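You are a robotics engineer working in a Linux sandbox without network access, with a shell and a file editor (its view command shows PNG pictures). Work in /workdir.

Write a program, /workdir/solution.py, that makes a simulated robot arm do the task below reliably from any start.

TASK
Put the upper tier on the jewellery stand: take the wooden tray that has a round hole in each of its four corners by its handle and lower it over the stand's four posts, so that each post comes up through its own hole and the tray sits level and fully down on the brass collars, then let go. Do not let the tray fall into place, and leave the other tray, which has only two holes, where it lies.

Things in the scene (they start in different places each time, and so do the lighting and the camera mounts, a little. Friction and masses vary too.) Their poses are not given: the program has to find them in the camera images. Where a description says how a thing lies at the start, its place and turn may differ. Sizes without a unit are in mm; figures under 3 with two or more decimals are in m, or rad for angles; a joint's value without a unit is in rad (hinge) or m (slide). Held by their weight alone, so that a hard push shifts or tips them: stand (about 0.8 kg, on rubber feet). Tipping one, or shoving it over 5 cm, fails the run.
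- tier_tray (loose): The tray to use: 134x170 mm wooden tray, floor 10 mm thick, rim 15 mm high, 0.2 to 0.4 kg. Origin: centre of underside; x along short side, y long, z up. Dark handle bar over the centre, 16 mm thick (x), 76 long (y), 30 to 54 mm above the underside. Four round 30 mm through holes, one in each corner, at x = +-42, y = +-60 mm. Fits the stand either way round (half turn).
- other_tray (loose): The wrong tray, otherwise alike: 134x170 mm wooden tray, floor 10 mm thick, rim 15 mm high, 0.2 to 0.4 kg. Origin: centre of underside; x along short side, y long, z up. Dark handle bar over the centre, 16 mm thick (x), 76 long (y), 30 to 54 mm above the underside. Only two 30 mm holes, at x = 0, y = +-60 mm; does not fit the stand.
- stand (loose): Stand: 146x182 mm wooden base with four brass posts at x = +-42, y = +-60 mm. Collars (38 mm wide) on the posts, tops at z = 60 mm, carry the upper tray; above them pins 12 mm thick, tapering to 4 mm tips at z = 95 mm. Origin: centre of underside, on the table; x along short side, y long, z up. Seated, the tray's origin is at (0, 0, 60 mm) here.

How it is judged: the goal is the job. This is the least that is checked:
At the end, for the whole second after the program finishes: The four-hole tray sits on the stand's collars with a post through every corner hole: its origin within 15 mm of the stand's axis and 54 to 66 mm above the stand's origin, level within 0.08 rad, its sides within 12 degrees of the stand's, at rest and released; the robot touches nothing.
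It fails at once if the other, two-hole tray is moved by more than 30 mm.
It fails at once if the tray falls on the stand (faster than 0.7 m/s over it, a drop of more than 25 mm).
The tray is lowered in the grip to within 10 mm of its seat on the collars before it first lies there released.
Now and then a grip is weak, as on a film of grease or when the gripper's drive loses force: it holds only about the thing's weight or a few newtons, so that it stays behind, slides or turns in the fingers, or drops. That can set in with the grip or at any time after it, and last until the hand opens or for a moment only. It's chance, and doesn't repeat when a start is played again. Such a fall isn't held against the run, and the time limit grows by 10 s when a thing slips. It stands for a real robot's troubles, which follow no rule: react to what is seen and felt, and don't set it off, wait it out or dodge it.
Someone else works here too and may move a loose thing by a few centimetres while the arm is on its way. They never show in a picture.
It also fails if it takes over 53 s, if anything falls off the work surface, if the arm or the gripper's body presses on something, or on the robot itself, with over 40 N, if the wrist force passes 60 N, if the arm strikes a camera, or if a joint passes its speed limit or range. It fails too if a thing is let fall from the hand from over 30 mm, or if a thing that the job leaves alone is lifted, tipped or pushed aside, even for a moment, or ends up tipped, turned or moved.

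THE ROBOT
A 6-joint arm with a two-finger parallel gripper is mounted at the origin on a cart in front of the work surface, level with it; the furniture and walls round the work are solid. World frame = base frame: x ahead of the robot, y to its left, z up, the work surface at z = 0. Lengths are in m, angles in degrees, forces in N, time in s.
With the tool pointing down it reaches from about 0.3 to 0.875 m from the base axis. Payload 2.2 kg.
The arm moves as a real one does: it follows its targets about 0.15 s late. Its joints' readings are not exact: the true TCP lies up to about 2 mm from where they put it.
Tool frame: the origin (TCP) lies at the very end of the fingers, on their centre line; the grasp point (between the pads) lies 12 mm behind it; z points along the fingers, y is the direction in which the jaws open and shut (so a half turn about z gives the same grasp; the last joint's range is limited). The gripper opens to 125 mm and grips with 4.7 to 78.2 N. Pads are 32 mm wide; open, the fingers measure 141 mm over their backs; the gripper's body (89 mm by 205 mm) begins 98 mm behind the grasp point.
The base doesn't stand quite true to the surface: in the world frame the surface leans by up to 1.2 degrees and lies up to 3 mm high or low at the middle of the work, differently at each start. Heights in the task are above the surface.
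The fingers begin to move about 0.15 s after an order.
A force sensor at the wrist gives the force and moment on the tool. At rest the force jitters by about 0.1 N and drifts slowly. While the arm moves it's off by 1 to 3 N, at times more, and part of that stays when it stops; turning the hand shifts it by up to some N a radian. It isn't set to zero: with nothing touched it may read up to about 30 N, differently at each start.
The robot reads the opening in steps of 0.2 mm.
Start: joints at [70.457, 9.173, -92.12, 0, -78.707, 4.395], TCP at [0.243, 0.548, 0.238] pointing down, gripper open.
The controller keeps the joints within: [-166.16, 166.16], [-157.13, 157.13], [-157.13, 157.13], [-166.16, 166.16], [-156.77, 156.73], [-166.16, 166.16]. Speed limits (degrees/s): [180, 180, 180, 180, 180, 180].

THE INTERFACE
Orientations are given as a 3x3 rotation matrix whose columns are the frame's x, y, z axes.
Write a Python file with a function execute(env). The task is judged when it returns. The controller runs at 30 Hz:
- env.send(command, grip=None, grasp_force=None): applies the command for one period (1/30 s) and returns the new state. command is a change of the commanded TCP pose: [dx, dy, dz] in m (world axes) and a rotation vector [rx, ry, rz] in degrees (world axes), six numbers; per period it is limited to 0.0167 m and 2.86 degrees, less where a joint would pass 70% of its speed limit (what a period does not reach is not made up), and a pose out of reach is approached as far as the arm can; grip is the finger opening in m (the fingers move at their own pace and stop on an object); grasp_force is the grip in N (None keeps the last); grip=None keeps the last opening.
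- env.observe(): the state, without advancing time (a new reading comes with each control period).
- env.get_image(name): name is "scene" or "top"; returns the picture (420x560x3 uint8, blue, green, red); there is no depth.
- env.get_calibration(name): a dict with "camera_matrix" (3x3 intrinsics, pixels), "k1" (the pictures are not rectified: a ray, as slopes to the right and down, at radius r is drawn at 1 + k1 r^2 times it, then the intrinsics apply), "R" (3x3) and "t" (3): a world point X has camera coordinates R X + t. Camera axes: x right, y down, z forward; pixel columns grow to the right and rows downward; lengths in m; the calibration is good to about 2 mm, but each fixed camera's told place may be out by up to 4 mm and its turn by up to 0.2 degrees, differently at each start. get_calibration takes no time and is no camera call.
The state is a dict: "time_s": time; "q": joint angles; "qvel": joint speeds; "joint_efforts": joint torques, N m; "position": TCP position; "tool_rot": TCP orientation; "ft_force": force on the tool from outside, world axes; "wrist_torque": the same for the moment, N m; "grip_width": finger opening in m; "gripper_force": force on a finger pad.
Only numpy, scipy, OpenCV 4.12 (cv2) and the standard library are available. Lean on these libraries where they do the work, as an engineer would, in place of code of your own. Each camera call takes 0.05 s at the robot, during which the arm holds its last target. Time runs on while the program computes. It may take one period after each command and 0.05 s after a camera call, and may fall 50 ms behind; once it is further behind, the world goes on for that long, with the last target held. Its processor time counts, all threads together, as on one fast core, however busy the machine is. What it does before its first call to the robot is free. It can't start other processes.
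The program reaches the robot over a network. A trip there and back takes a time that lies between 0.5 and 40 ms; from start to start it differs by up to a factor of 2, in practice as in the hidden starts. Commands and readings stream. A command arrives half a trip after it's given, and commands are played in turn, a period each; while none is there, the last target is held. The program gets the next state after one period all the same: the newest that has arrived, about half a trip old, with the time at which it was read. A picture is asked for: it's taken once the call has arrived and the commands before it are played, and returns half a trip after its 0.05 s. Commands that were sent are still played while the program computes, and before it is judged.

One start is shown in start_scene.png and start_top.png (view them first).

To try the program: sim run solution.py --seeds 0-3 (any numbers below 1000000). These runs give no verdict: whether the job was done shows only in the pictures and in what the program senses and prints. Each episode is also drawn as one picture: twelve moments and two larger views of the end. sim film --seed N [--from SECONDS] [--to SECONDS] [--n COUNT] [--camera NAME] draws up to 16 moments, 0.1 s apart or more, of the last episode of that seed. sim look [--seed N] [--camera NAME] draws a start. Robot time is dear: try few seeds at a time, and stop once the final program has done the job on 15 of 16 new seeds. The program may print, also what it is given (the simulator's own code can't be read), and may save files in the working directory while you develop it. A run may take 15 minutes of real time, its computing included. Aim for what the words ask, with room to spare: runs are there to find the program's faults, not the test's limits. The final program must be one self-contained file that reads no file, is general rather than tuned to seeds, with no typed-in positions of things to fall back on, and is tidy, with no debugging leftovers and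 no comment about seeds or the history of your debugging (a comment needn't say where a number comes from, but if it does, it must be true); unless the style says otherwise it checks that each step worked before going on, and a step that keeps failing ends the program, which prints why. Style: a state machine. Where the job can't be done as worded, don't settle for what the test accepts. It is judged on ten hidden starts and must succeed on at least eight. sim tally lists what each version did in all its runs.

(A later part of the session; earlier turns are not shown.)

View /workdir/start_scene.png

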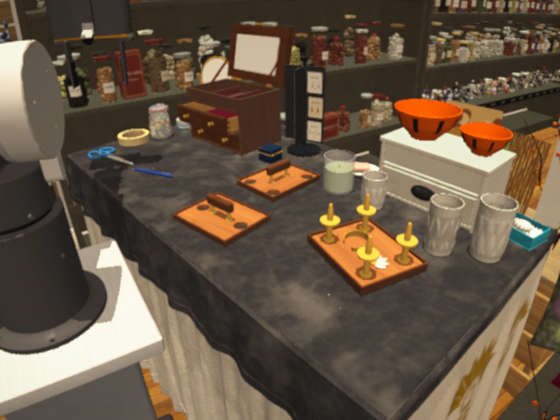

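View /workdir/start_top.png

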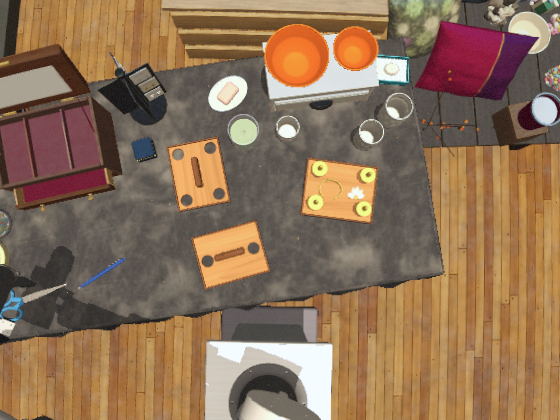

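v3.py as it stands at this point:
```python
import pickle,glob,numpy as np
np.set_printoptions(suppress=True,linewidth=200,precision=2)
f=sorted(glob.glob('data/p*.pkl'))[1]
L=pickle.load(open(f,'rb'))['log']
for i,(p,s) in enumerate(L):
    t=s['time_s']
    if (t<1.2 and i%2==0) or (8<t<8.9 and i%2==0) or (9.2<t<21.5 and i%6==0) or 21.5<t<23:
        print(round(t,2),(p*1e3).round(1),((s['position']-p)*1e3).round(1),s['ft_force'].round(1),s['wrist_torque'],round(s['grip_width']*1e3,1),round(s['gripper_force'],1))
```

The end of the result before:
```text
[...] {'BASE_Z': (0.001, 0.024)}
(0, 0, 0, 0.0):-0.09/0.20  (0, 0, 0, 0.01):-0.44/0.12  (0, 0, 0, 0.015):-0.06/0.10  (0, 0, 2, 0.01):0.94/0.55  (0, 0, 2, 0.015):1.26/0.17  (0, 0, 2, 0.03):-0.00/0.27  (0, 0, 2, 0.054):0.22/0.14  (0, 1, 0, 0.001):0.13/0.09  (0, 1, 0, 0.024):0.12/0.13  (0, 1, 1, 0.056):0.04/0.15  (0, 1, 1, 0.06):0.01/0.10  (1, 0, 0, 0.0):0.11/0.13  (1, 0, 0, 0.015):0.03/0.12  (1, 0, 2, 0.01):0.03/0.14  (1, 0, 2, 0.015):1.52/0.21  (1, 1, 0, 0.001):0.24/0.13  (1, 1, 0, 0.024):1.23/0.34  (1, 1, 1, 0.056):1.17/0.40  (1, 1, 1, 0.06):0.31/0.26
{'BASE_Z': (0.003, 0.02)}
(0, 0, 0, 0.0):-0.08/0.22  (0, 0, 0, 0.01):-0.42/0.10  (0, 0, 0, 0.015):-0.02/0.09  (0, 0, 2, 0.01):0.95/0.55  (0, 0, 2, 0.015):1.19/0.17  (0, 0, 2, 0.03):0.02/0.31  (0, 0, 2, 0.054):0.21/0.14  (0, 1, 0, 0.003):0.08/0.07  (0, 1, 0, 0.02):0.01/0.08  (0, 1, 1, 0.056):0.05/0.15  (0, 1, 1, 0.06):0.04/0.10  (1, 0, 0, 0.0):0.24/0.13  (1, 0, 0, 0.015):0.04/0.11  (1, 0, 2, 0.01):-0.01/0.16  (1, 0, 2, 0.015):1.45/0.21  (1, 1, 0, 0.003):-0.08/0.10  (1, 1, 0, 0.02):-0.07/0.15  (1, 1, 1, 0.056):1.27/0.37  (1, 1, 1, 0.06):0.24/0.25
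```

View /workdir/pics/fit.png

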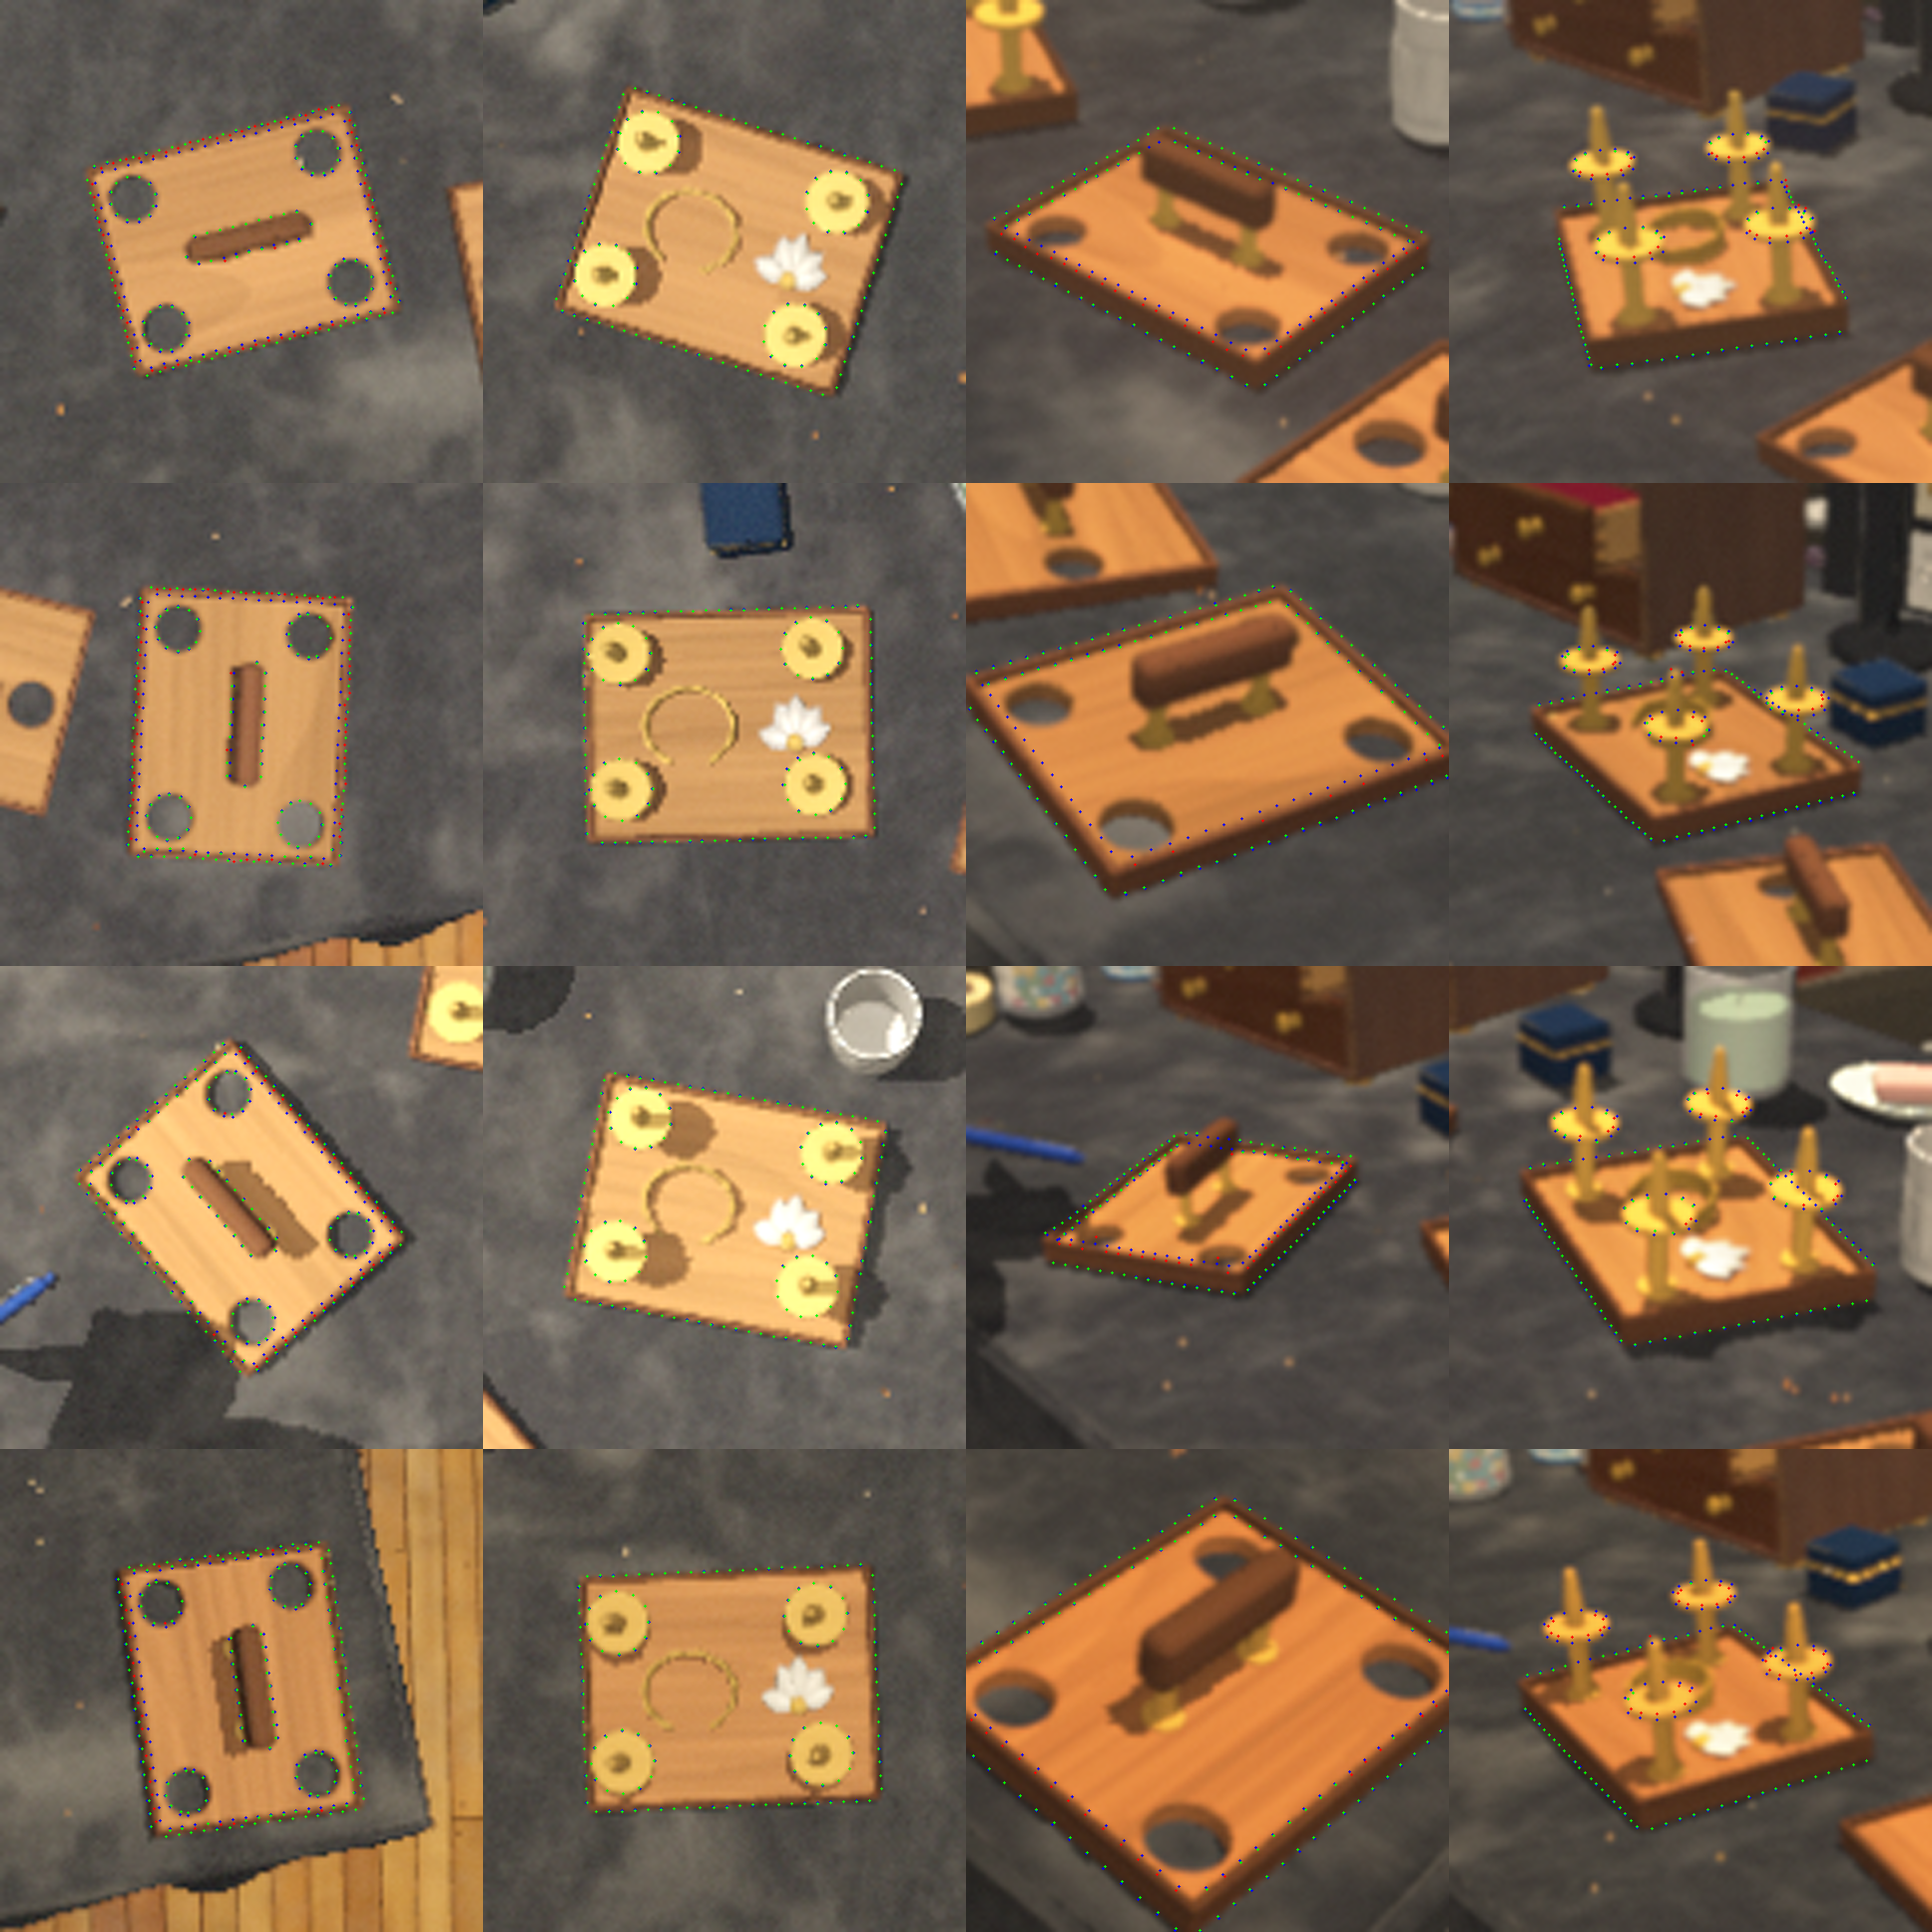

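```bash
cd /workdir; cat > solution.py <<'E'
"""Put the four-hole tray on the jewellery stand.

The things are found by fitting their known outlines to both camera pictures.
A state machine (class Job) grips, carries and seats the tray, and checks each
step by sight, by the finger opening and by the wrist force.
Units are m, rad, N and s; poses are 4x4 matrices.
"""
from collections import Counter
from itertools import product

import cv2
import numpy as np
from scipy.optimize import differential_evolution, least_squares
from scipy.spatial.transform import Rotation

# The things, each in its own frame.
POSTS = np.array(list(product((-0.042, 0.042), (-0.060, 0.060))))
TRAY_HALF = np.array([0.067, 0.085])
STAND_HALF = np.array([0.073, 0.091])
HANDLE_HALF = np.array([0.008, 0.038])
HOLE_RADIUS, COLLAR_RADIUS, RIM_WIDTH = 0.015, 0.019, 0.004
FLOOR_Z, RIM_Z, HANDLE_Z = 0.010, 0.015, (0.030, 0.054)
BASE_Z, COLLAR_Z = (0.002, 0.020), (0.056, 0.060)
SEAT_Z, TIP_Z = 0.060, 0.095

# The hand.
GRIP_Z = 0.023                  # fingertips above the tray's underside
ABOVE_HANDLE_Z = 0.080          # the same, before the fingers go down round the handle
CARRY_Z = TIP_Z + 0.040         # tray's underside above the table
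OPENING, GRIP_FORCE = 0.070, 70.0
HANDLE_WIDTHS = (0.013, 0.020)  # finger openings that mean the handle is held
MAX_TWIST = np.radians(140)     # keeps the last joint inside its range
MAX_GRASP_TILT = np.radians(40)
MIN_REACH = 0.34
BUMP_FORCE, TOUCH_FORCE = 15.0, 7.0
RATE = 30
MAX_FAILURES = 4


# ---------------------------------------------------------------- poses

def pose(position=(0, 0, 0), rotvec=(0, 0, 0)):
    """Pose from a position and a rotation vector, or a stack of them."""
    rotation = Rotation.from_rotvec(rotvec).as_matrix()
    matrix = np.zeros(rotation.shape[:-2] + (4, 4))
    matrix[..., :3, :3], matrix[..., :3, 3], matrix[..., 3, 3] = rotation, position, 1
    return matrix


def apply(frame, points):
    return points @ frame[..., :3, :3].swapaxes(-1, -2) + frame[..., None, :3, 3]


def between(first, second):
    return np.linalg.inv(first) @ second


def raised(frame, height):
    return pose((0, 0, height)) @ frame


def at_height(frame, height):
    return raised(frame, height - frame[2, 3])


def heading(frame):
    return np.arctan2(frame[1, 0], frame[0, 0])


def tilt(frame):
    return np.arccos(np.clip(frame[2, 2], -1, 1))


def gap(first, second):
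    """Distance and angle from one pose to another."""
    step = between(first, second)
    return np.linalg.norm(step[:3, 3]), Rotation.from_matrix(step[:3, :3]).magnitude()


def close(first, second, distance, degrees):
    return np.all(np.less(gap(first, second), (distance, np.radians(degrees))))


def both_ways(frame):
    return frame, frame @ pose(rotvec=(0, 0, np.pi))


def wrap(angle):
    return (angle + np.pi) % (2 * np.pi) - np.pi


# ---------------------------------------------------------------- outlines

WOOD, BRASS, SHADE = range(3)


def wall(xy, normals, heights, cue):
    """Samples of an upright wall across which a colour cue falls along the normal.

    The outline is the wall's foot where the wall faces the camera, and its top elsewhere.
    """
    samples = np.zeros(len(xy), [("foot", float, 3), ("top", float, 3), ("normal", float, 3), ("cue", int)])
    samples["foot"][:, :2] = samples["top"][:, :2] = xy
    samples["foot"][:, 2], samples["top"][:, 2] = heights
    samples["normal"][:, :2], samples["cue"] = normals, cue
    return samples


def rectangle(half, outward, heights, cue):
    sides = []
    for normal in np.array([(1, 0), (0, 1), (-1, 0), (0, -1)]):
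        along = np.abs(normal[::-1])
        reach = along @ half - 0.006
        xy = normal * half + np.outer(np.linspace(-reach, reach, int(reach / 0.004) + 1), along)
        sides.append(wall(xy, outward * normal, heights, cue))
    return np.concatenate(sides)


def corner_circles(radius, outward, heights, cue):
    angles = np.linspace(0, 2 * np.pi, 12, endpoint=False)
    rays = np.column_stack([np.cos(angles), np.sin(angles)])
    return np.concatenate([wall(post + radius * rays, outward * rays, heights, cue) for post in POSTS])


def tray_outlines():
    outside = rectangle(TRAY_HALF, 1, (0, RIM_Z), WOOD)
    holes = corner_circles(HOLE_RADIUS, -1, (0, FLOOR_Z), WOOD)
    handle = rectangle(HANDLE_HALF, 1, HANDLE_Z, SHADE)
    # Seen from the side, the lit area runs from the far rim's foot to the near rim's outer edge.
    lit_area = rectangle(TRAY_HALF - RIM_WIDTH, -1, (FLOOR_Z, RIM_Z), SHADE)
    lit_area["top"] -= RIM_WIDTH * lit_area["normal"]
    return {"top": np.concatenate([outside, holes, handle]), "scene": np.concatenate([outside, lit_area])}


def stand_outlines():
    base = rectangle(STAND_HALF, 1, BASE_Z, WOOD)
    collars = corner_circles(COLLAR_RADIUS, 1, COLLAR_Z, BRASS)
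    return {"top": np.concatenate([base, collars]), "scene": base}


TRAY, STAND = tray_outlines(), stand_outlines()


# ---------------------------------------------------------------- vision

# How far a pose may be from its guess, along and about its own axes.
ON_TABLE = np.array([0.010, 0.010, 0.0003, 0.002, 0.002, 0.10])
IN_HAND = np.array([0.005, 0.005, 0.0015, 0.015, 0.010, 0.015])
ANYHOW = np.array([0.010, 0.010, 0.010, 0.10, 0.10, 0.10])
# Half-widths of the searches for a thing that is not where it was expected.
SHIFTED = np.array([0.07, 0.07, 0.001, 0.001, 0.001, 0.6])
SLIPPED = np.array([0.012, 0.035, 0.025, 0.5, 0.05, 0.05])
FALLEN = np.array([0.12, 0.12, 0.06, 0.6, 0.6, np.pi / 2])
MIN_SUPPORT = 0.5


class Camera:
    def __init__(self, name, calibration):
        self.name = name
        self.matrix, self.k1 = np.array(calibration["camera_matrix"]), calibration["k1"]
        self.from_world = np.eye(4)
        self.from_world[:3, :3], self.from_world[:3, 3] = calibration["R"], calibration["t"]

    def project(self, frame, points):
        """Pixels of points given in a frame (or a stack of frames)."""
        local = apply(self.from_world @ frame, points)
        x, y = local[..., 0] / local[..., 2], local[..., 1] / local[..., 2]
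        bend = 1 + self.k1 * (x * x + y * y)
        return np.stack([x * bend, y * bend], axis=-1) * np.diag(self.matrix)[:2] + self.matrix[:2, 2]

    def outline(self, walls, frame):
        """The outline's points in the frame, their pixels, and its normals in the picture."""
        eye = np.linalg.inv(self.from_world @ frame)[..., :3, 3]
        facing = eye @ walls["normal"].T > np.sum(walls["foot"] * walls["normal"], axis=1)
        points = np.where(facing[..., None], walls["foot"], walls["top"])
        pixels = self.project(frame, points)
        along = self.project(frame, points + np.cross((0, 0, 0.001), walls["normal"])) - pixels
        across = along[..., ::-1] * (-1, 1) / np.hypot(along[..., :1], along[..., 1:])
        return points, pixels, across


class View:
    """A picture, turned into colour cues whose steps look alike in light and in shadow."""

    def __init__(self, camera, picture):
        self.camera = camera
        blue, green, red = cv2.split(picture.astype(np.float32))
        wood = np.clip((red - blue) / (red + blue + 20) / 0.35, 0.2, 1)
        brass = np.clip((2 * green - red - blue) / (red + green + 20) / 0.2, 0, 1)
        shade = -1.2 * np.log(red + 10)
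        self.cues = cv2.merge([wood, brass, shade])

    def sample(self, pixels):
        return cv2.remap(self.cues, pixels.astype(np.float32), None, cv2.INTER_LINEAR,
                         borderMode=cv2.BORDER_REPLICATE)

    def contrast(self, model, frames):
        """For each of a stack of poses, how strongly the cues step across the outline."""
        walls = model[self.camera.name][::2]
        _, pixels, across = self.camera.outline(walls, frames)
        steps = self.sample(pixels - 2.5 * across) - self.sample(pixels + 2.5 * across)
        return np.clip(steps[:, np.arange(len(walls)), walls["cue"]], 0, 0.6).mean(axis=1)


class Edges:
    """The edges found in a view within `reach` pixels of a model's outline."""

    def __init__(self, view, model, frame, reach):
        self.camera, self.reach = view.camera, reach
        walls = model[self.camera.name]
        points, pixels, across = self.camera.outline(walls, frame)
        rows = np.arange(len(walls))
        offsets = np.arange(-reach - 1.5, reach + 1.6, 0.25)
        profiles = view.sample(pixels[:, None] + offsets[:, None] * across[:, None])[rows, :, walls["cue"]]
        steps, offsets = profiles[:, :-8] - profiles[:, 8:], offsets[4:-4]
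        best = np.argmax(steps, axis=1)
        found = (steps[rows, best] > 0.2) & (best > 0) & (best < len(offsets) - 1)
        weights = np.maximum(steps - 0.7 * steps[rows, best, None], 0) * (abs(offsets - offsets[best, None]) < 1.3)
        shifts = weights @ offsets / (weights.sum(axis=1) + 1e-9)
        self.expected = len(walls)
        self.points, self.across = points[found], across[found]
        self.pixels = (pixels + shifts[:, None] * across)[found]

    def errors(self, frame):
        return np.sum((self.camera.project(frame, self.points) - self.pixels) * self.across, axis=1)

    def residuals(self, frame):
        """The errors under a Cauchy loss, so that the priors they are fitted with can stay quadratic."""
        errors = self.errors(frame) / (self.reach / 4)
        return np.sign(errors) * np.sqrt(np.log1p(errors ** 2)) * self.reach / 4

    def support(self, frame):
        """The share of the outline that the picture confirms."""
        return np.sum(abs(self.errors(frame)) < 0.8) / self.expected


def fit_edges(pairs, frames_of, unknowns):
    """Fit (view, model) pairs; frames_of maps unknowns with unit priors to one pose per pair.

    Returns the unknowns and each pair's support.
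    """
    values = np.zeros(unknowns)
    for reach in (5, 3, 2):
        edges = [Edges(view, model, frame, reach) for (view, model), frame in zip(pairs, frames_of(values))]

        def residuals(x):
            return np.concatenate([x] + [found.residuals(frame) for found, frame in zip(edges, frames_of(x))])

        values = least_squares(residuals, values, method="lm", xtol=1e-3, ftol=1e-3).x
    return values, [found.support(frame) for found, frame in zip(edges, frames_of(values))]


def refine(views, model, guess, spread):
    """The pose near a guess that fits the views best, and its support in the clearer view."""
    def frames_of(x):
        return [guess @ pose(*np.split(x * spread, 2))] * len(views)

    values, supports = fit_edges([(view, model) for view in views], frames_of, 6)
    return frames_of(values)[0], max(supports)


def search(views, model, centre, span, effort=1):
    """The pose within a span about `centre` at which the outline shows best."""
    def frames_of(x):
        turn = pose(x[..., :3], x[..., 3:] * (1, 1, 0))
        return centre @ turn @ pose(rotvec=x[..., 3:] * (0, 0, 1))

    def cost(x):
        frames = frames_of(x.T)
        return -sum(view.contrast(model, frames) for view in views)

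    best = differential_evolution(cost, list(zip(-span, span)), strategy="rand1bin", mutation=(0.3, 0.7),
                                  recombination=0.9, popsize=20 * effort, maxiter=60, init="sobol", seed=0,
                                  vectorized=True, updating="deferred", polish=False)
    return frames_of(best.x)


def track(views, model, guess, spread, span, spread_after_search):
    """Follow a thing from a guess, searching round it if need be. None if it is not seen."""
    frame, support = refine(views, model, guess, spread)
    if support < MIN_SUPPORT or not close(frame, guess, 0.008, 2.5):
        found = refine(views, model, search(views, model, guess, span), spread_after_search)
        frame, support = max((frame, support), found, key=lambda result: result[1])
    return frame if support >= MIN_SUPPORT else None


def find_corner_discs(view, cue, sign, radius, height):
    """Search the arm's reach for four discs in the posts' pattern. The pose on the table, or None."""
    cell, half = 0.004, 25
    xs, ys = np.arange(0.15, 0.9, cell), np.arange(-0.65, 0.65, cell)
    ground = np.stack(np.broadcast_arrays(xs[:, None], ys, height), axis=-1)
    plan = sign * view.sample(view.camera.project(np.eye(4), ground))[..., cue]
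    x, y = np.mgrid[-half:half + 1, -half:half + 1] * cell
    best_score, best = 0.35, None
    for angle in np.radians(np.arange(0, 180, 4)):
        cos, sin = np.cos(angle), np.sin(angle)
        distance = np.hypot(abs(cos * x + sin * y) - POSTS[-1, 0], abs(cos * y - sin * x) - POSTS[-1, 1])
        discs, rings = distance < radius, (distance >= radius) & (distance < radius + 0.007)
        template = (discs / discs.sum() - rings / rings.sum()).astype(np.float32)
        _, score, _, (column, row) = cv2.minMaxLoc(cv2.matchTemplate(plan, template, cv2.TM_CCORR))
        if score > best_score:
            best_score, best = score, pose((xs[row + half], ys[column + half], 0), (0, 0, angle))
    return best


def calibrate(views, tray, stand):
    """Fit the table's lean and the cameras' errors together with the tray and the stand.

    Corrects the cameras, so that they agree from then on, and returns the table's pose.
    """
    camera_spread = [0.0025] * 3 + [0.002] * 3
    spread = np.array(2 * camera_spread + [0.002, 0.012, 0.012] + 2 * [0.01, 0.01, 0.1])
    middle = pose((tray[:3, 3] + stand[:3, 3]) / 2)

    def unpack(x):
        errors, (rise, roll, pitch), shifts = np.split(x * spread, [12, 15])
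        table = middle @ pose((0, 0, rise), (roll, pitch, 0)) @ np.linalg.inv(middle)
        things = [table @ thing @ pose((dx, dy, 0), (0, 0, turn))
                  for thing, (dx, dy, turn) in zip((tray, stand), shifts.reshape(2, 3))]
        warps = [between(view.camera.from_world, pose(*error) @ view.camera.from_world)
                 for view, error in zip(views, errors.reshape(2, 2, 3))]
        return table, things, warps

    def frames_of(x):
        _, things, warps = unpack(x)
        return [warp @ thing for warp, thing in product(warps, things)]

    values, _ = fit_edges(list(product(views, (TRAY, STAND))), frames_of, len(spread))
    table, _, warps = unpack(values)
    for view, warp in zip(views, warps):
        view.camera.from_world = view.camera.from_world @ warp
    return table


# ---------------------------------------------------------------- arm

class StepFailed(Exception):
    """A step did not work; `recovery` is the state to go on with."""

    def __init__(self, reason, recovery):
        super().__init__(reason)
        self.recovery = recovery


def twist(hand):
    """The hand's turn from the middle of the last joint's range."""
    return wrap(heading(hand) + np.pi / 2 - np.arctan2(hand[1, 3], hand[0, 3]))


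class Arm:
    """Moves the hand frame: at the TCP, x across the jaws, z from the fingertips to the wrist."""

    TOOL_TO_HAND = np.array([[0, 1, 0], [1, 0, 0], [0, 0, -1]])

    def __init__(self, env):
        self.env = env
        self.state = env.observe()
        self.target = self.hand
        self.tare()

    @property
    def hand(self):
        frame = pose(self.state["position"])
        frame[:3, :3] = self.state["tool_rot"] @ self.TOOL_TO_HAND
        return frame

    @property
    def force(self):
        """The outside force since the last tare. The sensor's offset turns with the hand."""
        return self.state["ft_force"] - self.hand[:3, :3] @ self.force_offset

    @property
    def holding(self):
        return HANDLE_WIDTHS[0] < self.state["grip_width"] < HANDLE_WIDTHS[1]

    def tare(self):
        readings = []
        for _ in range(3):
            self.step(self.target)
            readings.append(self.state["ft_force"] @ self.hand[:3, :3])
        self.force_offset = np.mean(readings, axis=0)

    def step(self, target, **gripper):
        turn = Rotation.from_matrix(target[:3, :3] @ self.target[:3, :3].T).as_rotvec(degrees=True)
        self.state = self.env.send(np.r_[target[:3, 3] - self.target[:3, 3], turn], **gripper)
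        self.target = target

    def path(self, goal, speed):
        """A smooth run of poses to the goal, with the wrist turning through the middle of its range."""
        def coordinates(frame):
            yaw = twist(frame) - np.pi / 2 + np.arctan2(frame[1, 3], frame[0, 3])
            return np.r_[frame[:3, 3], yaw, Rotation.from_matrix(frame[:3, :3]).as_euler("ZYX")[1:]]

        start = coordinates(self.target)
        change = coordinates(goal) - start
        distance, angle = np.linalg.norm(change[:3]), np.linalg.norm(change[3:])
        acceleration, turn_rate = 1.0, 1.3
        duration = np.pi / 2 * max(distance / speed, angle / turn_rate, np.sqrt(2 * distance / acceleration), 0.1)
        phases = np.linspace(0, np.pi, int(duration * RATE) + 2)[1:]
        points = start + np.outer((1 - np.cos(phases)) / 2, change)
        points[:, :2] *= np.maximum(1, MIN_REACH / np.hypot(points[:, :1], points[:, 1:2]))
        return pose(points[:, :3], Rotation.from_euler("ZYX", points[:, 3:]).as_rotvec())

    def move(self, goal, speed, until=lambda: False):
        """Move to the goal and come to rest. Stops early and returns False once `until` holds."""
        for target in self.path(goal, speed):
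            self.step(target)
            if until():
                self.halt()
                return False
        return self.settle(until)

    def settle(self, until=lambda: False):
        for count in range(RATE):
            self.step(self.target)
            if until():
                self.halt()
                return False
            if count >= 5 and np.max(np.abs(self.state["qvel"])) < 0.8:
                break
        return True

    def halt(self):
        """Bring the target back to where the hand is, so that it does not run on."""
        here = self.hand[:3, 3]
        back = here - self.target[:3, 3]
        count = int(np.linalg.norm(back) / 0.012) + 1
        for _ in range(count):
            self.step(pose(back / count) @ self.target)
        self.settle()

    def resync(self):
        """With the arm at rest and free, take up any commands that it did not carry out in full."""
        if not close(self.hand, self.target, 0.0015, 0.3):
            self.target = self.hand

    def grip(self, opening):
        """Open or close the fingers and wait until they stand still."""
        widths = []
        for _ in range(2 * RATE):
            self.step(self.target, grip=opening, grasp_force=GRIP_FORCE)
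            widths.append(self.state["grip_width"])
            if len(widths) > 10 and np.ptp(widths[-3:]) < 0.0005:
                break


# ---------------------------------------------------------------- state machine

class Job:
    """Each state is a method that returns the next state, or raises StepFailed.

    survey > approach > grasp > lift > carry > align > lower > release > verify
    A tray that sits badly in the hand goes to set_down, a lost one to withdraw.
    """

    def __init__(self, env):
        self.env = env
        self.arm = Arm(env)
        self.cameras = [Camera(name, env.get_calibration(name)) for name in ("top", "scene")]
        self.park = self.arm.hand
        self.table = self.tray = self.stand = None
        self.pickup = None      # where the tray was last gripped
        self.in_hand = None     # the tray's pose in the hand frame

    def run(self):
        state, failures = self.survey, Counter()
        while state is not None:
            try:
                state = state()
            except StepFailed as failure:
                name = state.__name__
                failures[name] += 1
                print(f"{self.arm.state['time_s']:.1f} s, {name}: {failure}")
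                if failures[name] >= MAX_FAILURES:
                    print(f"Giving up: step '{name}' keeps failing ({failure}).")
                    return
                state = failure.recovery
        print("Done: the tray is seated on the stand.")

    # States

    def survey(self):
        """With the arm out of the way, find the tray and the stand."""
        views = self.look()
        tray = find_corner_discs(views[0], WOOD, -1, HOLE_RADIUS, FLOOR_Z)
        stand = find_corner_discs(views[0], BRASS, 1, COLLAR_RADIUS, SEAT_Z)
        if self.table is None:
            if tray is None or stand is None:
                raise StepFailed("the tray or the stand is not in view", self.survey)
            self.table = calibrate(views, tray, stand)
        self.stand = self.find_stand(views, stand)
        self.tray = self.find_tray(views, tray)
        return self.approach

    def approach(self):
        """Bring the open hand over the handle, and see whether the tray is still there."""
        self.tray = self.better_way_round(self.tray)
        above = self.tray @ pose((0, 0, ABOVE_HANDLE_Z))
        self.arm.step(self.arm.target, grip=OPENING)
        if np.linalg.norm(above[:2, 3] - self.arm.hand[:2, 3]) > 0.05:
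            self.travel(at_height(self.arm.target, max(self.arm.target[2, 3], self.park[2, 3])), 0.3)
            self.travel(at_height(above, self.park[2, 3]), 0.45)
        self.travel(above, 0.25)
        seen = track(self.look(), TRAY, self.tray, ON_TABLE, SHIFTED, ON_TABLE)
        if seen is None:
            raise StepFailed("the tray is not under the hand", self.withdraw)
        expected, self.tray = self.tray, seen
        if not close(seen, expected, 0.008, 4):
            raise StepFailed("the tray has moved", self.approach)
        return self.grasp

    def grasp(self):
        self.arm.tare()
        if not self.arm.move(self.tray @ pose((0, 0, GRIP_Z)), 0.08, until=self.touching):
            raise StepFailed("the fingers met something on the way down", self.withdraw)
        self.arm.grip(0.0)
        if not self.arm.holding:
            raise StepFailed("the fingers did not close on the handle", self.withdraw)
        self.pickup = self.tray
        self.in_hand = between(self.arm.hand, self.tray)
        return self.lift

    def lift(self):
        """Raise the tray clear of the posts, and see whether it came along squarely."""
        rise = max(CARRY_Z - between(self.table, self.tray)[2, 3], 0.06)
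        self.convey(raised(self.tray, rise), 0.2)
        gripped = self.in_hand
        self.see_held_tray(self.look())
        if not close(self.in_hand, gripped, 0.009, 4) or abs(self.in_hand[2, 3] - gripped[2, 3]) > 0.004:
            raise StepFailed("the tray has slipped in the fingers", self.set_down)
        return self.carry

    def carry(self):
        self.convey(self.over_stand(CARRY_Z), 0.35)
        return self.align

    def align(self):
        """Line the holes up with the posts, seeing the tray and the stand in the same pictures."""
        for _ in range(4):
            views = self.look()
            stand = track(views, STAND, self.stand, ON_TABLE, SHIFTED, ON_TABLE)
            if stand is None:
                raise StepFailed("the stand is not under the tray", self.set_down)
            self.stand = stand
            self.see_held_tray(views)
            goal = self.over_stand(CARRY_Z)
            if close(self.tray, goal, 0.004, 2):
                return self.lower
            self.convey(goal, 0.2)
        raise StepFailed("the tray does not line up with the stand", self.set_down)

    def lower(self):
        """Lower the tray over the posts until the collars carry it."""
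        self.convey(self.over_stand(TIP_Z + 0.008), 0.1)
        self.arm.tare()
        for height, speed in ((SEAT_Z + 0.008, 0.04), (SEAT_Z - 0.008, 0.015)):
            if not self.arm.move(self.hand_for(self.over_stand(height)), speed,
                                 until=lambda: self.touching() or not self.arm.holding):
                break
        self.check_grip()
        if not self.seen_seated(self.look(), self.arm.hand @ self.in_hand, 0.005, 3):
            raise StepFailed("the tray stopped short of the collars", self.back_up)
        return self.release

    def release(self):
        self.arm.grip(OPENING)
        if self.arm.state["grip_width"] < OPENING - 0.01:
            raise StepFailed("the fingers did not open", self.release)
        self.arm.tare()
        self.travel(raised(self.arm.target, 0.10), 0.2)
        return self.verify

    def verify(self):
        if not self.seen_seated(self.look(), self.over_stand(SEAT_Z), 0.004, 3):
            raise StepFailed("the released tray is not on its seat", self.withdraw)
        return None

    def back_up(self):
        """Take the tray off the posts again."""
        self.convey(raised(self.arm.hand @ self.in_hand, CARRY_Z - between(self.stand, self.tray)[2, 3]), 0.1)
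        return self.align

    def set_down(self):
        """Put the tray back where it was gripped, to grip it anew."""
        self.convey(at_height(self.pickup, self.tray[2, 3]), 0.3)
        self.convey(raised(self.pickup, 0.025), 0.2)
        self.arm.tare()
        self.arm.move(self.hand_for(raised(self.pickup, -0.006)), 0.03, until=self.touching)
        self.arm.grip(OPENING)
        self.tray = self.pickup
        self.arm.tare()
        self.travel(self.tray @ pose((0, 0, ABOVE_HANDLE_Z)), 0.2)
        return self.approach

    def withdraw(self):
        """Open the hand and take the arm out of the cameras' way."""
        self.arm.grip(OPENING)
        self.arm.tare()
        self.travel(at_height(self.arm.target, self.park[2, 3]), 0.3)
        self.travel(self.park, 0.45)
        return self.survey

    # Seeing

    def look(self):
        pictures = [self.env.get_image(camera.name) for camera in self.cameras]
        self.arm.state = self.env.observe()
        return [View(camera, picture) for camera, picture in zip(self.cameras, pictures)]

    def find_stand(self, views, detected):
        """The stand where its collars were detected, or else (the tray may cover them) where it was."""
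        guess = self.stand if detected is None else self.table @ detected
        stand = track(views, STAND, guess, ON_TABLE, SHIFTED, ON_TABLE)
        if stand is None and self.stand is None:
            raise StepFailed("the stand's outline is not seen", self.survey)
        return self.stand if stand is None else stand

    def find_tray(self, views, detected):
        """The tray flat on the table where its holes were detected, or else wherever it has fallen."""
        if detected is not None:
            tray, support = refine(views, TRAY, self.table @ detected, ON_TABLE)
            if support > 0.8 or (self.tray is None and support > MIN_SUPPORT):
                return tray
        if self.tray is not None:
            centre = pose((*self.tray[:2, 3], 0.05), (0, 0, heading(self.tray)))
            tray, support = refine(views, TRAY, search(views, TRAY, centre, FALLEN, effort=4), ANYHOW)
            if support > MIN_SUPPORT and tilt(tray) < MAX_GRASP_TILT:
                return tray
        raise StepFailed("no tray is seen that the hand could take", self.survey)

    def see_held_tray(self, views):
        self.check_grip()
        seen = track(views, TRAY, self.arm.hand @ self.in_hand, IN_HAND, SLIPPED, ANYHOW)
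        if seen is None:
            raise StepFailed("the tray is not seen in the hand", self.set_down)
        self.tray, self.in_hand = seen, between(self.arm.hand, seen)

    def seen_seated(self, views, guess, height_error, degrees):
        """Whether the tray is seen level on the collars, with the posts inside its holes."""
        tray, support = refine(views, TRAY, guess, IN_HAND)
        self.tray = tray
        seat = between(self.stand, tray)
        holes = apply(seat, np.c_[POSTS, np.zeros(4)])[:, :2]
        off_centre = np.linalg.norm(holes[:, None] - POSTS, axis=2).min(axis=1).max()
        return (support > 0.35 and off_centre < 0.012
                and abs(seat[2, 3] - SEAT_Z) < height_error and tilt(seat) < np.radians(degrees))

    # Moving

    def touching(self):
        return np.linalg.norm(self.arm.force) > TOUCH_FORCE

    def bumped(self):
        return np.linalg.norm(self.arm.force) > BUMP_FORCE

    def check_grip(self):
        if not self.arm.holding:
            self.tray = self.arm.hand @ self.in_hand
            raise StepFailed("the tray has left the fingers", self.withdraw)

    def travel(self, goal, speed):
        """Move the empty hand."""
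        if close(self.arm.target, goal, 0.002, 0.5):
            return
        if not self.arm.move(goal, speed, until=self.bumped):
            raise StepFailed("the hand bumped into something", self.withdraw)
        self.arm.resync()

    def convey(self, tray_goal, speed):
        """Move the held tray."""
        arrived = self.arm.move(self.hand_for(tray_goal), speed,
                                until=lambda: self.bumped() or not self.arm.holding)
        self.check_grip()
        self.tray = self.arm.hand @ self.in_hand
        if not arrived:
            raise StepFailed("the tray bumped into something", self.back_up)
        self.arm.resync()

    def hand_for(self, tray_goal):
        return tray_goal @ np.linalg.inv(self.in_hand)

    def over_stand(self, height):
        return self.turned_like(self.tray, self.stand) @ pose((0, 0, height))

    @staticmethod
    def turned_like(tray, stand):
        """The stand's pose, the way round that the wrist reaches with the least turn of the tray."""
        reachable = [way for way in both_ways(stand) if abs(twist(way)) < MAX_TWIST]
        return min(reachable, key=lambda way: gap(tray, way)[1])

    def better_way_round(self, tray):
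        """The tray's pose, the way round that needs the least turning to grip and to place."""
        def turning(way):
            return gap(way, self.turned_like(way, self.stand))[1] + 0.7 * abs(twist(way) - twist(self.arm.hand))

        return min((way for way in both_ways(tray) if abs(twist(way)) < MAX_TWIST), key=turning)


def execute(env):
    Job(env).run()
E
cat > t2.py <<'E'
from solution import *; import pickle,glob,time
np.set_printoptions(suppress=True,linewidth=200,precision=2)
def six(f): return np.r_[f[:3,3]*1e3,Rotation.from_matrix(f[:3,:3]).as_rotvec(degrees=True)]
def sup(V,M,f): return np.array([Edges(v,M,f,2).support(f) for v in V])
def hand(s):
    f=pose(s['position']); f[:3,:3]=s['tool_rot']@Arm.TOOL_TO_HAND; return f
if __name__=='__main__':
  for f in sorted(glob.glob('data/p*.pkl')):
    d=pickle.load(open(f,'rb')); C=[Camera(n,d['cal'][n]) for n in('top','scene')]
    for tag,s,*im in d['pics']:
        V=[View(c,i) for c,i in zip(C,im)]; H=hand(s); t=time.time()
        if tag=='start':
            T=find_corner_discs(V[0],WOOD,-1,HOLE_RADIUS,FLOOR_Z);S=find_corner_discs(V[0],BRASS,1,COLLAR_RADIUS,SEAT_Z)
            tab=calibrate(V,T,S); T=refine(V,TRAY,tab@T,ON_TABLE)[0];S=refine(V,STAND,tab@S,ON_TABLE)[0]; print(six(tab),sup(V,TRAY,T),sup(V,STAND,S),time.time()-t); continue
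        S2,_=refine(V,STAND,S,ON_TABLE)
        if tag in('high','pre','at','grip'):
            T2,_=refine(V,TRAY,T,ON_TABLE); print(tag,six(between(T,T2)),sup(V,TRAY,T2),'| S',six(between(S,S2)),sup(V,STAND,S2),round(time.time()-t,2))
            h=between(H,T)
        else:
            g=H@h if tag!='end' else T2
            T2,_=refine(V,TRAY,g,IN_HAND); T3,_=refine(V[1:],TRAY,g,IN_HAND); T4,_=refine(V,TRAY,g,ANYHOW)
            print(tag,six(between(g,T2)),sup(V,TRAY,T2),'scene',six(between(g,T3)),'free',six(between(g,T4)),'\n     S',six(between(S,S2)),sup(V,STAND,S2),'rel',six(between(S2,T2)))
        if tag in('pre','hover'):
            rng=np.random.default_rng(0)
            for M,G in ([(TRAY,T)] if tag=='pre' else [(STAND,S)]):
              for k in range(6):
                g=G@pose([*rng.uniform(-.045,.045,2),0],[0,0,rng.uniform(-.3,.3)]); t=time.time()
                r=track(V,M,g,ON_TABLE,SHIFTED,ON_TABLE); print('      shifted',refine(V,M,g,ON_TABLE)[1].round(2),None if r is None else six(between(G,r)),round(time.time()-t,2))
E
OMP_NUM_THREADS=1 python3 t2.py; python3 -c "import scipy;print(scipy.__version__)"
```

```text
[ 0.05 -0.01  5.87  0.19  0.9   0.  ] [0.98 0.86] [1.   0.85] 0.26834630966186523
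high [-0.08 -0.01  0.03  0.01  0.02 -0.  ] [0.54 0.8 ] | S [-0.02  0.01  0.    0.01  0.   -0.  ] [1.   0.85] 0.03
pre [-0.02 -0.1   0.    0.01  0.02  0.03] [0.31 0.81] | S [-0.01 -0.03  0.01  0.01  0.    0.02] [1.   0.85] 0.03
      shifted 0.12 [ 0.3  -0.61 -0.67 -0.04 -0.    0.06] 0.56
      shifted 0.06 [ 0.23 -0.5  -0.54 -0.02  0.04  0.06] 0.19
      shifted 0.37 [ 0.38 -0.72 -0.84 -0.02  0.06  0.08] 0.18
      shifted 0.04 [ 0.27 -0.55 -0.6   0.03  0.01  0.08] 0.21
      shifted 0.04 [ 0.32 -0.64 -0.71 -0.02  0.01  0.07] 0.17
      shifted 0.13 [ 0.29 -0.59 -0.65  0.04  0.03  0.09] 0.17
at [-0.16  0.04  0.02  0.01  0.02  0.03] [0.19 0.75] | S [-0.    0.    0.01  0.01  0.   -0.01] [1.   0.85] 0.03
grip [ 9.63 -0.47  0.03  0.    0.02 -0.47] [0.25 0.74] | S [-0.    0.    0.01  0.01  0.    0.01] [1.   0.85] 0.04
lift [ 9.36 -0.53  0.19  0.01 -0.02 -0.26] [0.25 0.73] scene [ 8.97 -0.04  0.73  0.13 -0.02 -0.14] free [ 9.39 -0.61  0.12 -0.01 -0.14 -0.24] 
     S [ 0.01 -0.02  0.01  0.01  0.01  0.  ] [1.   0.85] rel [   4.08 -508.4    31.99    0.08    0.05   94.92]
lift2 [ 9.27 -0.54  0.87  0.11  0.04 -0.35] [0.29 0.64] scene [ 9.38 -0.6   0.75  0.14  0.03 -0.24] free [ 9.21 -0.45  0.98  0.11  0.11 -0.43] 
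     S [-0.03  0.01  0.01  0.01  0.    0.  ] [1.   0.85] rel [   2.38 -508.08  137.52    0.11    0.2    94.84]
hover [ 5.92 -1.42  2.52 -0.16 -0.12 -0.83] [0.16 0.62] scene [ 3.86 -5.79  0.97 -0.26  0.04 -0.62] free [ 6.32 -0.22  3.14 -0.21 -0.15 -0.88] 
     S [-0.16 -0.13 -0.04 -0.01 -0.01  0.05] [0.41 0.85] rel [  -1.35    6.57  137.3     0.77   -1.58 -179.7 ]
      shifted 0.41 [-0.2  -0.2   0.05 -0.04  0.01  0.04] 0.18
      shifted 0.1 [-0.36 -0.26  0.31  0.02  0.02  0.1 ] 0.16
      shifted 0.85 [-0.14 -0.08 -0.05 -0.01 -0.01  0.05] 0.15
      shifted 0.19 [-0.02 -0.03 -0.32 -0.05  0.01  0.01] 0.15
      shifted 0.09 [ 0.05  0.04 -0.44 -0.05 -0.05 -0.01] 0.14
      shifted 0.01 [-0.44 -0.33  0.48  0.03 -0.02  0.11] 0.16
hover2 [ 5.28 -4.28  1.75 -0.37  0.09 -0.76] [0.15 0.64] scene [ 4.19 -6.44  0.91 -0.42  0.14 -0.54] free [ 5.68 -3.55  2.25 -0.45  0.16 -0.91] 
     S [-0.23 -0.12 -0.02 -0.01 -0.01  0.09] [0.45 0.85] rel [  -0.27    9.5   111.54    1.11   -1.23 -179.64]
seat [ 4.9  -4.82  0.84 -0.7  -0.26 -0.54] [0.09 0.66] scene [ 4.72 -5.59  0.61 -0.77 -0.23 -0.5 ] free [ 5.29 -4.33  1.26 -0.85 -0.46 -0.56] 
     S [-0.14 -0.12 -0.04 -0.01 -0.01  0.2 ] [0.41 0.67] rel [   1.8    10.33   59.23    0.62   -0.69 -179.47]
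end [ 0.07 -0.01 -0.44 -0.46 -0.22 -0.18] [0.09 0.69] scene [ 0.27  0.05 -0.32 -0.47 -0.22 -0.21] free [-0.13 -0.67 -0.69 -0.55 -0.29 -0.19] 
     S [-0.   -0.18 -0.06 -0.   -0.01  0.06] [0.47 0.67] rel [   1.57   10.41   58.8     0.28    0.03 -179.51]
[ 0.   -0.01  3.27  0.76  0.26  0.  ] [0.99 0.96] [1.   0.82] 0.2281479835510254
high [ 0.11  0.33 -0.01 -0.01  0.01 -0.07] [0.09 0.82] | S [ 0.01 -0.03  0.02  0.01  0.    0.01] [0.94 0.82] 0.04
pre [ 0.23  0.1  -0.04  0.    0.02 -0.17] [0.17 0.78] | S [-0.   -0.04  0.04  0.01 -0.    0.03] [0.95 0.82] 0.04
      shifted 0.24 [-0.34 -0.31  0.55 -0.02  0.02 -0.2 ] 0.21
      shifted 0.04 [-0.5  -0.43  0.7  -0.02 -0.01 -0.2 ] 0.17
      shifted 0.41 [-0.19 -0.21  0.4   0.02  0.06 -0.14] 0.17
      shifted 0.1 [-0.46 -0.41  0.68 -0.03 -0.02 -0.2 ] 0.2
      shifted 0.06 [-0.36 -0.34  0.58 -0.02  0.02 -0.2 ] 0.18
      shifted 0.06 [-0.5  -0.44  0.72 -0.05  0.01 -0.23] 0.16
at [ 0.32  0.08  0.    0.01  0.   -0.16] [0.22 0.76] | S [-0.01 -0.02  0.04  0.01  0.    0.04] [0.98 0.82] 0.04
grip [ 7.4  -0.09 -0.02  0.    0.   -0.61] [0.21 0.74] | S [-0.02 -0.02  0.04  0.01  0.    0.02] [0.98 0.82] 0.04
lift [ 7.51 -0.03  0.11  0.05  0.27 -0.54] [0.2  0.79] scene [ 7.06 -0.47  0.45  0.05  0.35 -0.33] free [ 7.59 -0.01  0.05 -0.02  0.38 -0.72] 
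     S [-0.   -0.02  0.04  0.01  0.    0.02] [0.96 0.79] rel [-103.75  237.21   31.89    0.43   -0.01 -149.  ]
lift2 [ 7.63  0.37  0.8  -0.24  0.4  -0.09] [0.18 0.68] scene [ 7.91  0.46  0.68 -0.21  0.4   0.  ] free [ 7.62  0.33  0.81 -0.25  0.51 -0.15] 
     S [ 0.03 -0.01  0.04  0.01 -0.    0.04] [0.94 0.77] rel [-102.67  235.61  137.39    0.5     0.4  -148.57]
hover [ 3.58 -3.24  1.29 -0.25 -0.38 -0.72] [0.16 0.61] scene [ 3.18 -6.01  0.75 -0.47 -0.38 -0.47] free [ 3.73 -2.68  1.86 -0.51 -1.06 -0.8 ] 
     S [-0.24 -0.32  0.01  0.01 -0.   -0.22] [0.47 0.82] rel [ -2.09 -14.13 134.66   1.19   0.17  -0.94]
      shifted 0.23 [-0.29 -0.48 -0.36 -0.03  0.04 -0.24] 0.17
      shifted 0.27 [-0.25 -0.39 -0.09 -0.04 -0.01 -0.22] 0.16
      shifted 0.83 [-0.19 -0.27  0.02  0.01 -0.   -0.19] 0.16
      shifted 0.08 [-0.26 -0.27  0.1   0.04  0.04 -0.22] 0.15
      shifted 0.01 [-0.18 -0.01  0.73  0.01  0.03 -0.19] 0.14
      shifted 0.32 [-0.19 -0.08  0.51  0.04 -0.03 -0.2 ] 0.15
hover2 [ 4.03 -2.27  1.37 -0.38 -0.22 -0.63] [0.14 0.64] scene [ 3.36 -3.52  1.09 -0.45 -0.34  0.03] free [ 4.27 -1.64  2.07 -0.6  -0.7  -0.69] 
     S [-0.1  -0.35  0.01  0.01 -0.   -0.16] [0.46 0.82] rel [ -2.07 -13.   109.94   1.04   0.34  -0.9 ]
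seat [ 4.27 -1.75  1.15 -0.49 -0.36 -0.44] [0.1  0.54] scene [ 3.85 -4.45  0.26 -0.58 -0.38 -0.21] free [ 4.49 -1.01  1.65 -0.55 -0.97 -0.49] 
     S [ 0.08 -3.71  0.12  0.02 -0.   -0.82] [0.4  0.67] rel [-2.63 -8.84 61.19  0.94  0.2  -0.02]
end [ 0.08  0.42 -0.34 -0.86 -0.17 -0.1 ] [0.08 0.56] scene [ 0.01  0.18 -0.43 -0.87 -0.19  0.02] free [-0.05 -0.99 -0.82 -1.02 -0.37 -0.02] 
     S [ 0.31 -3.26  0.04  0.   -0.   -0.78] [0.44 0.67] rel [-2.78 -8.89 60.93  0.1   0.03 -0.15]
1.16.1
```

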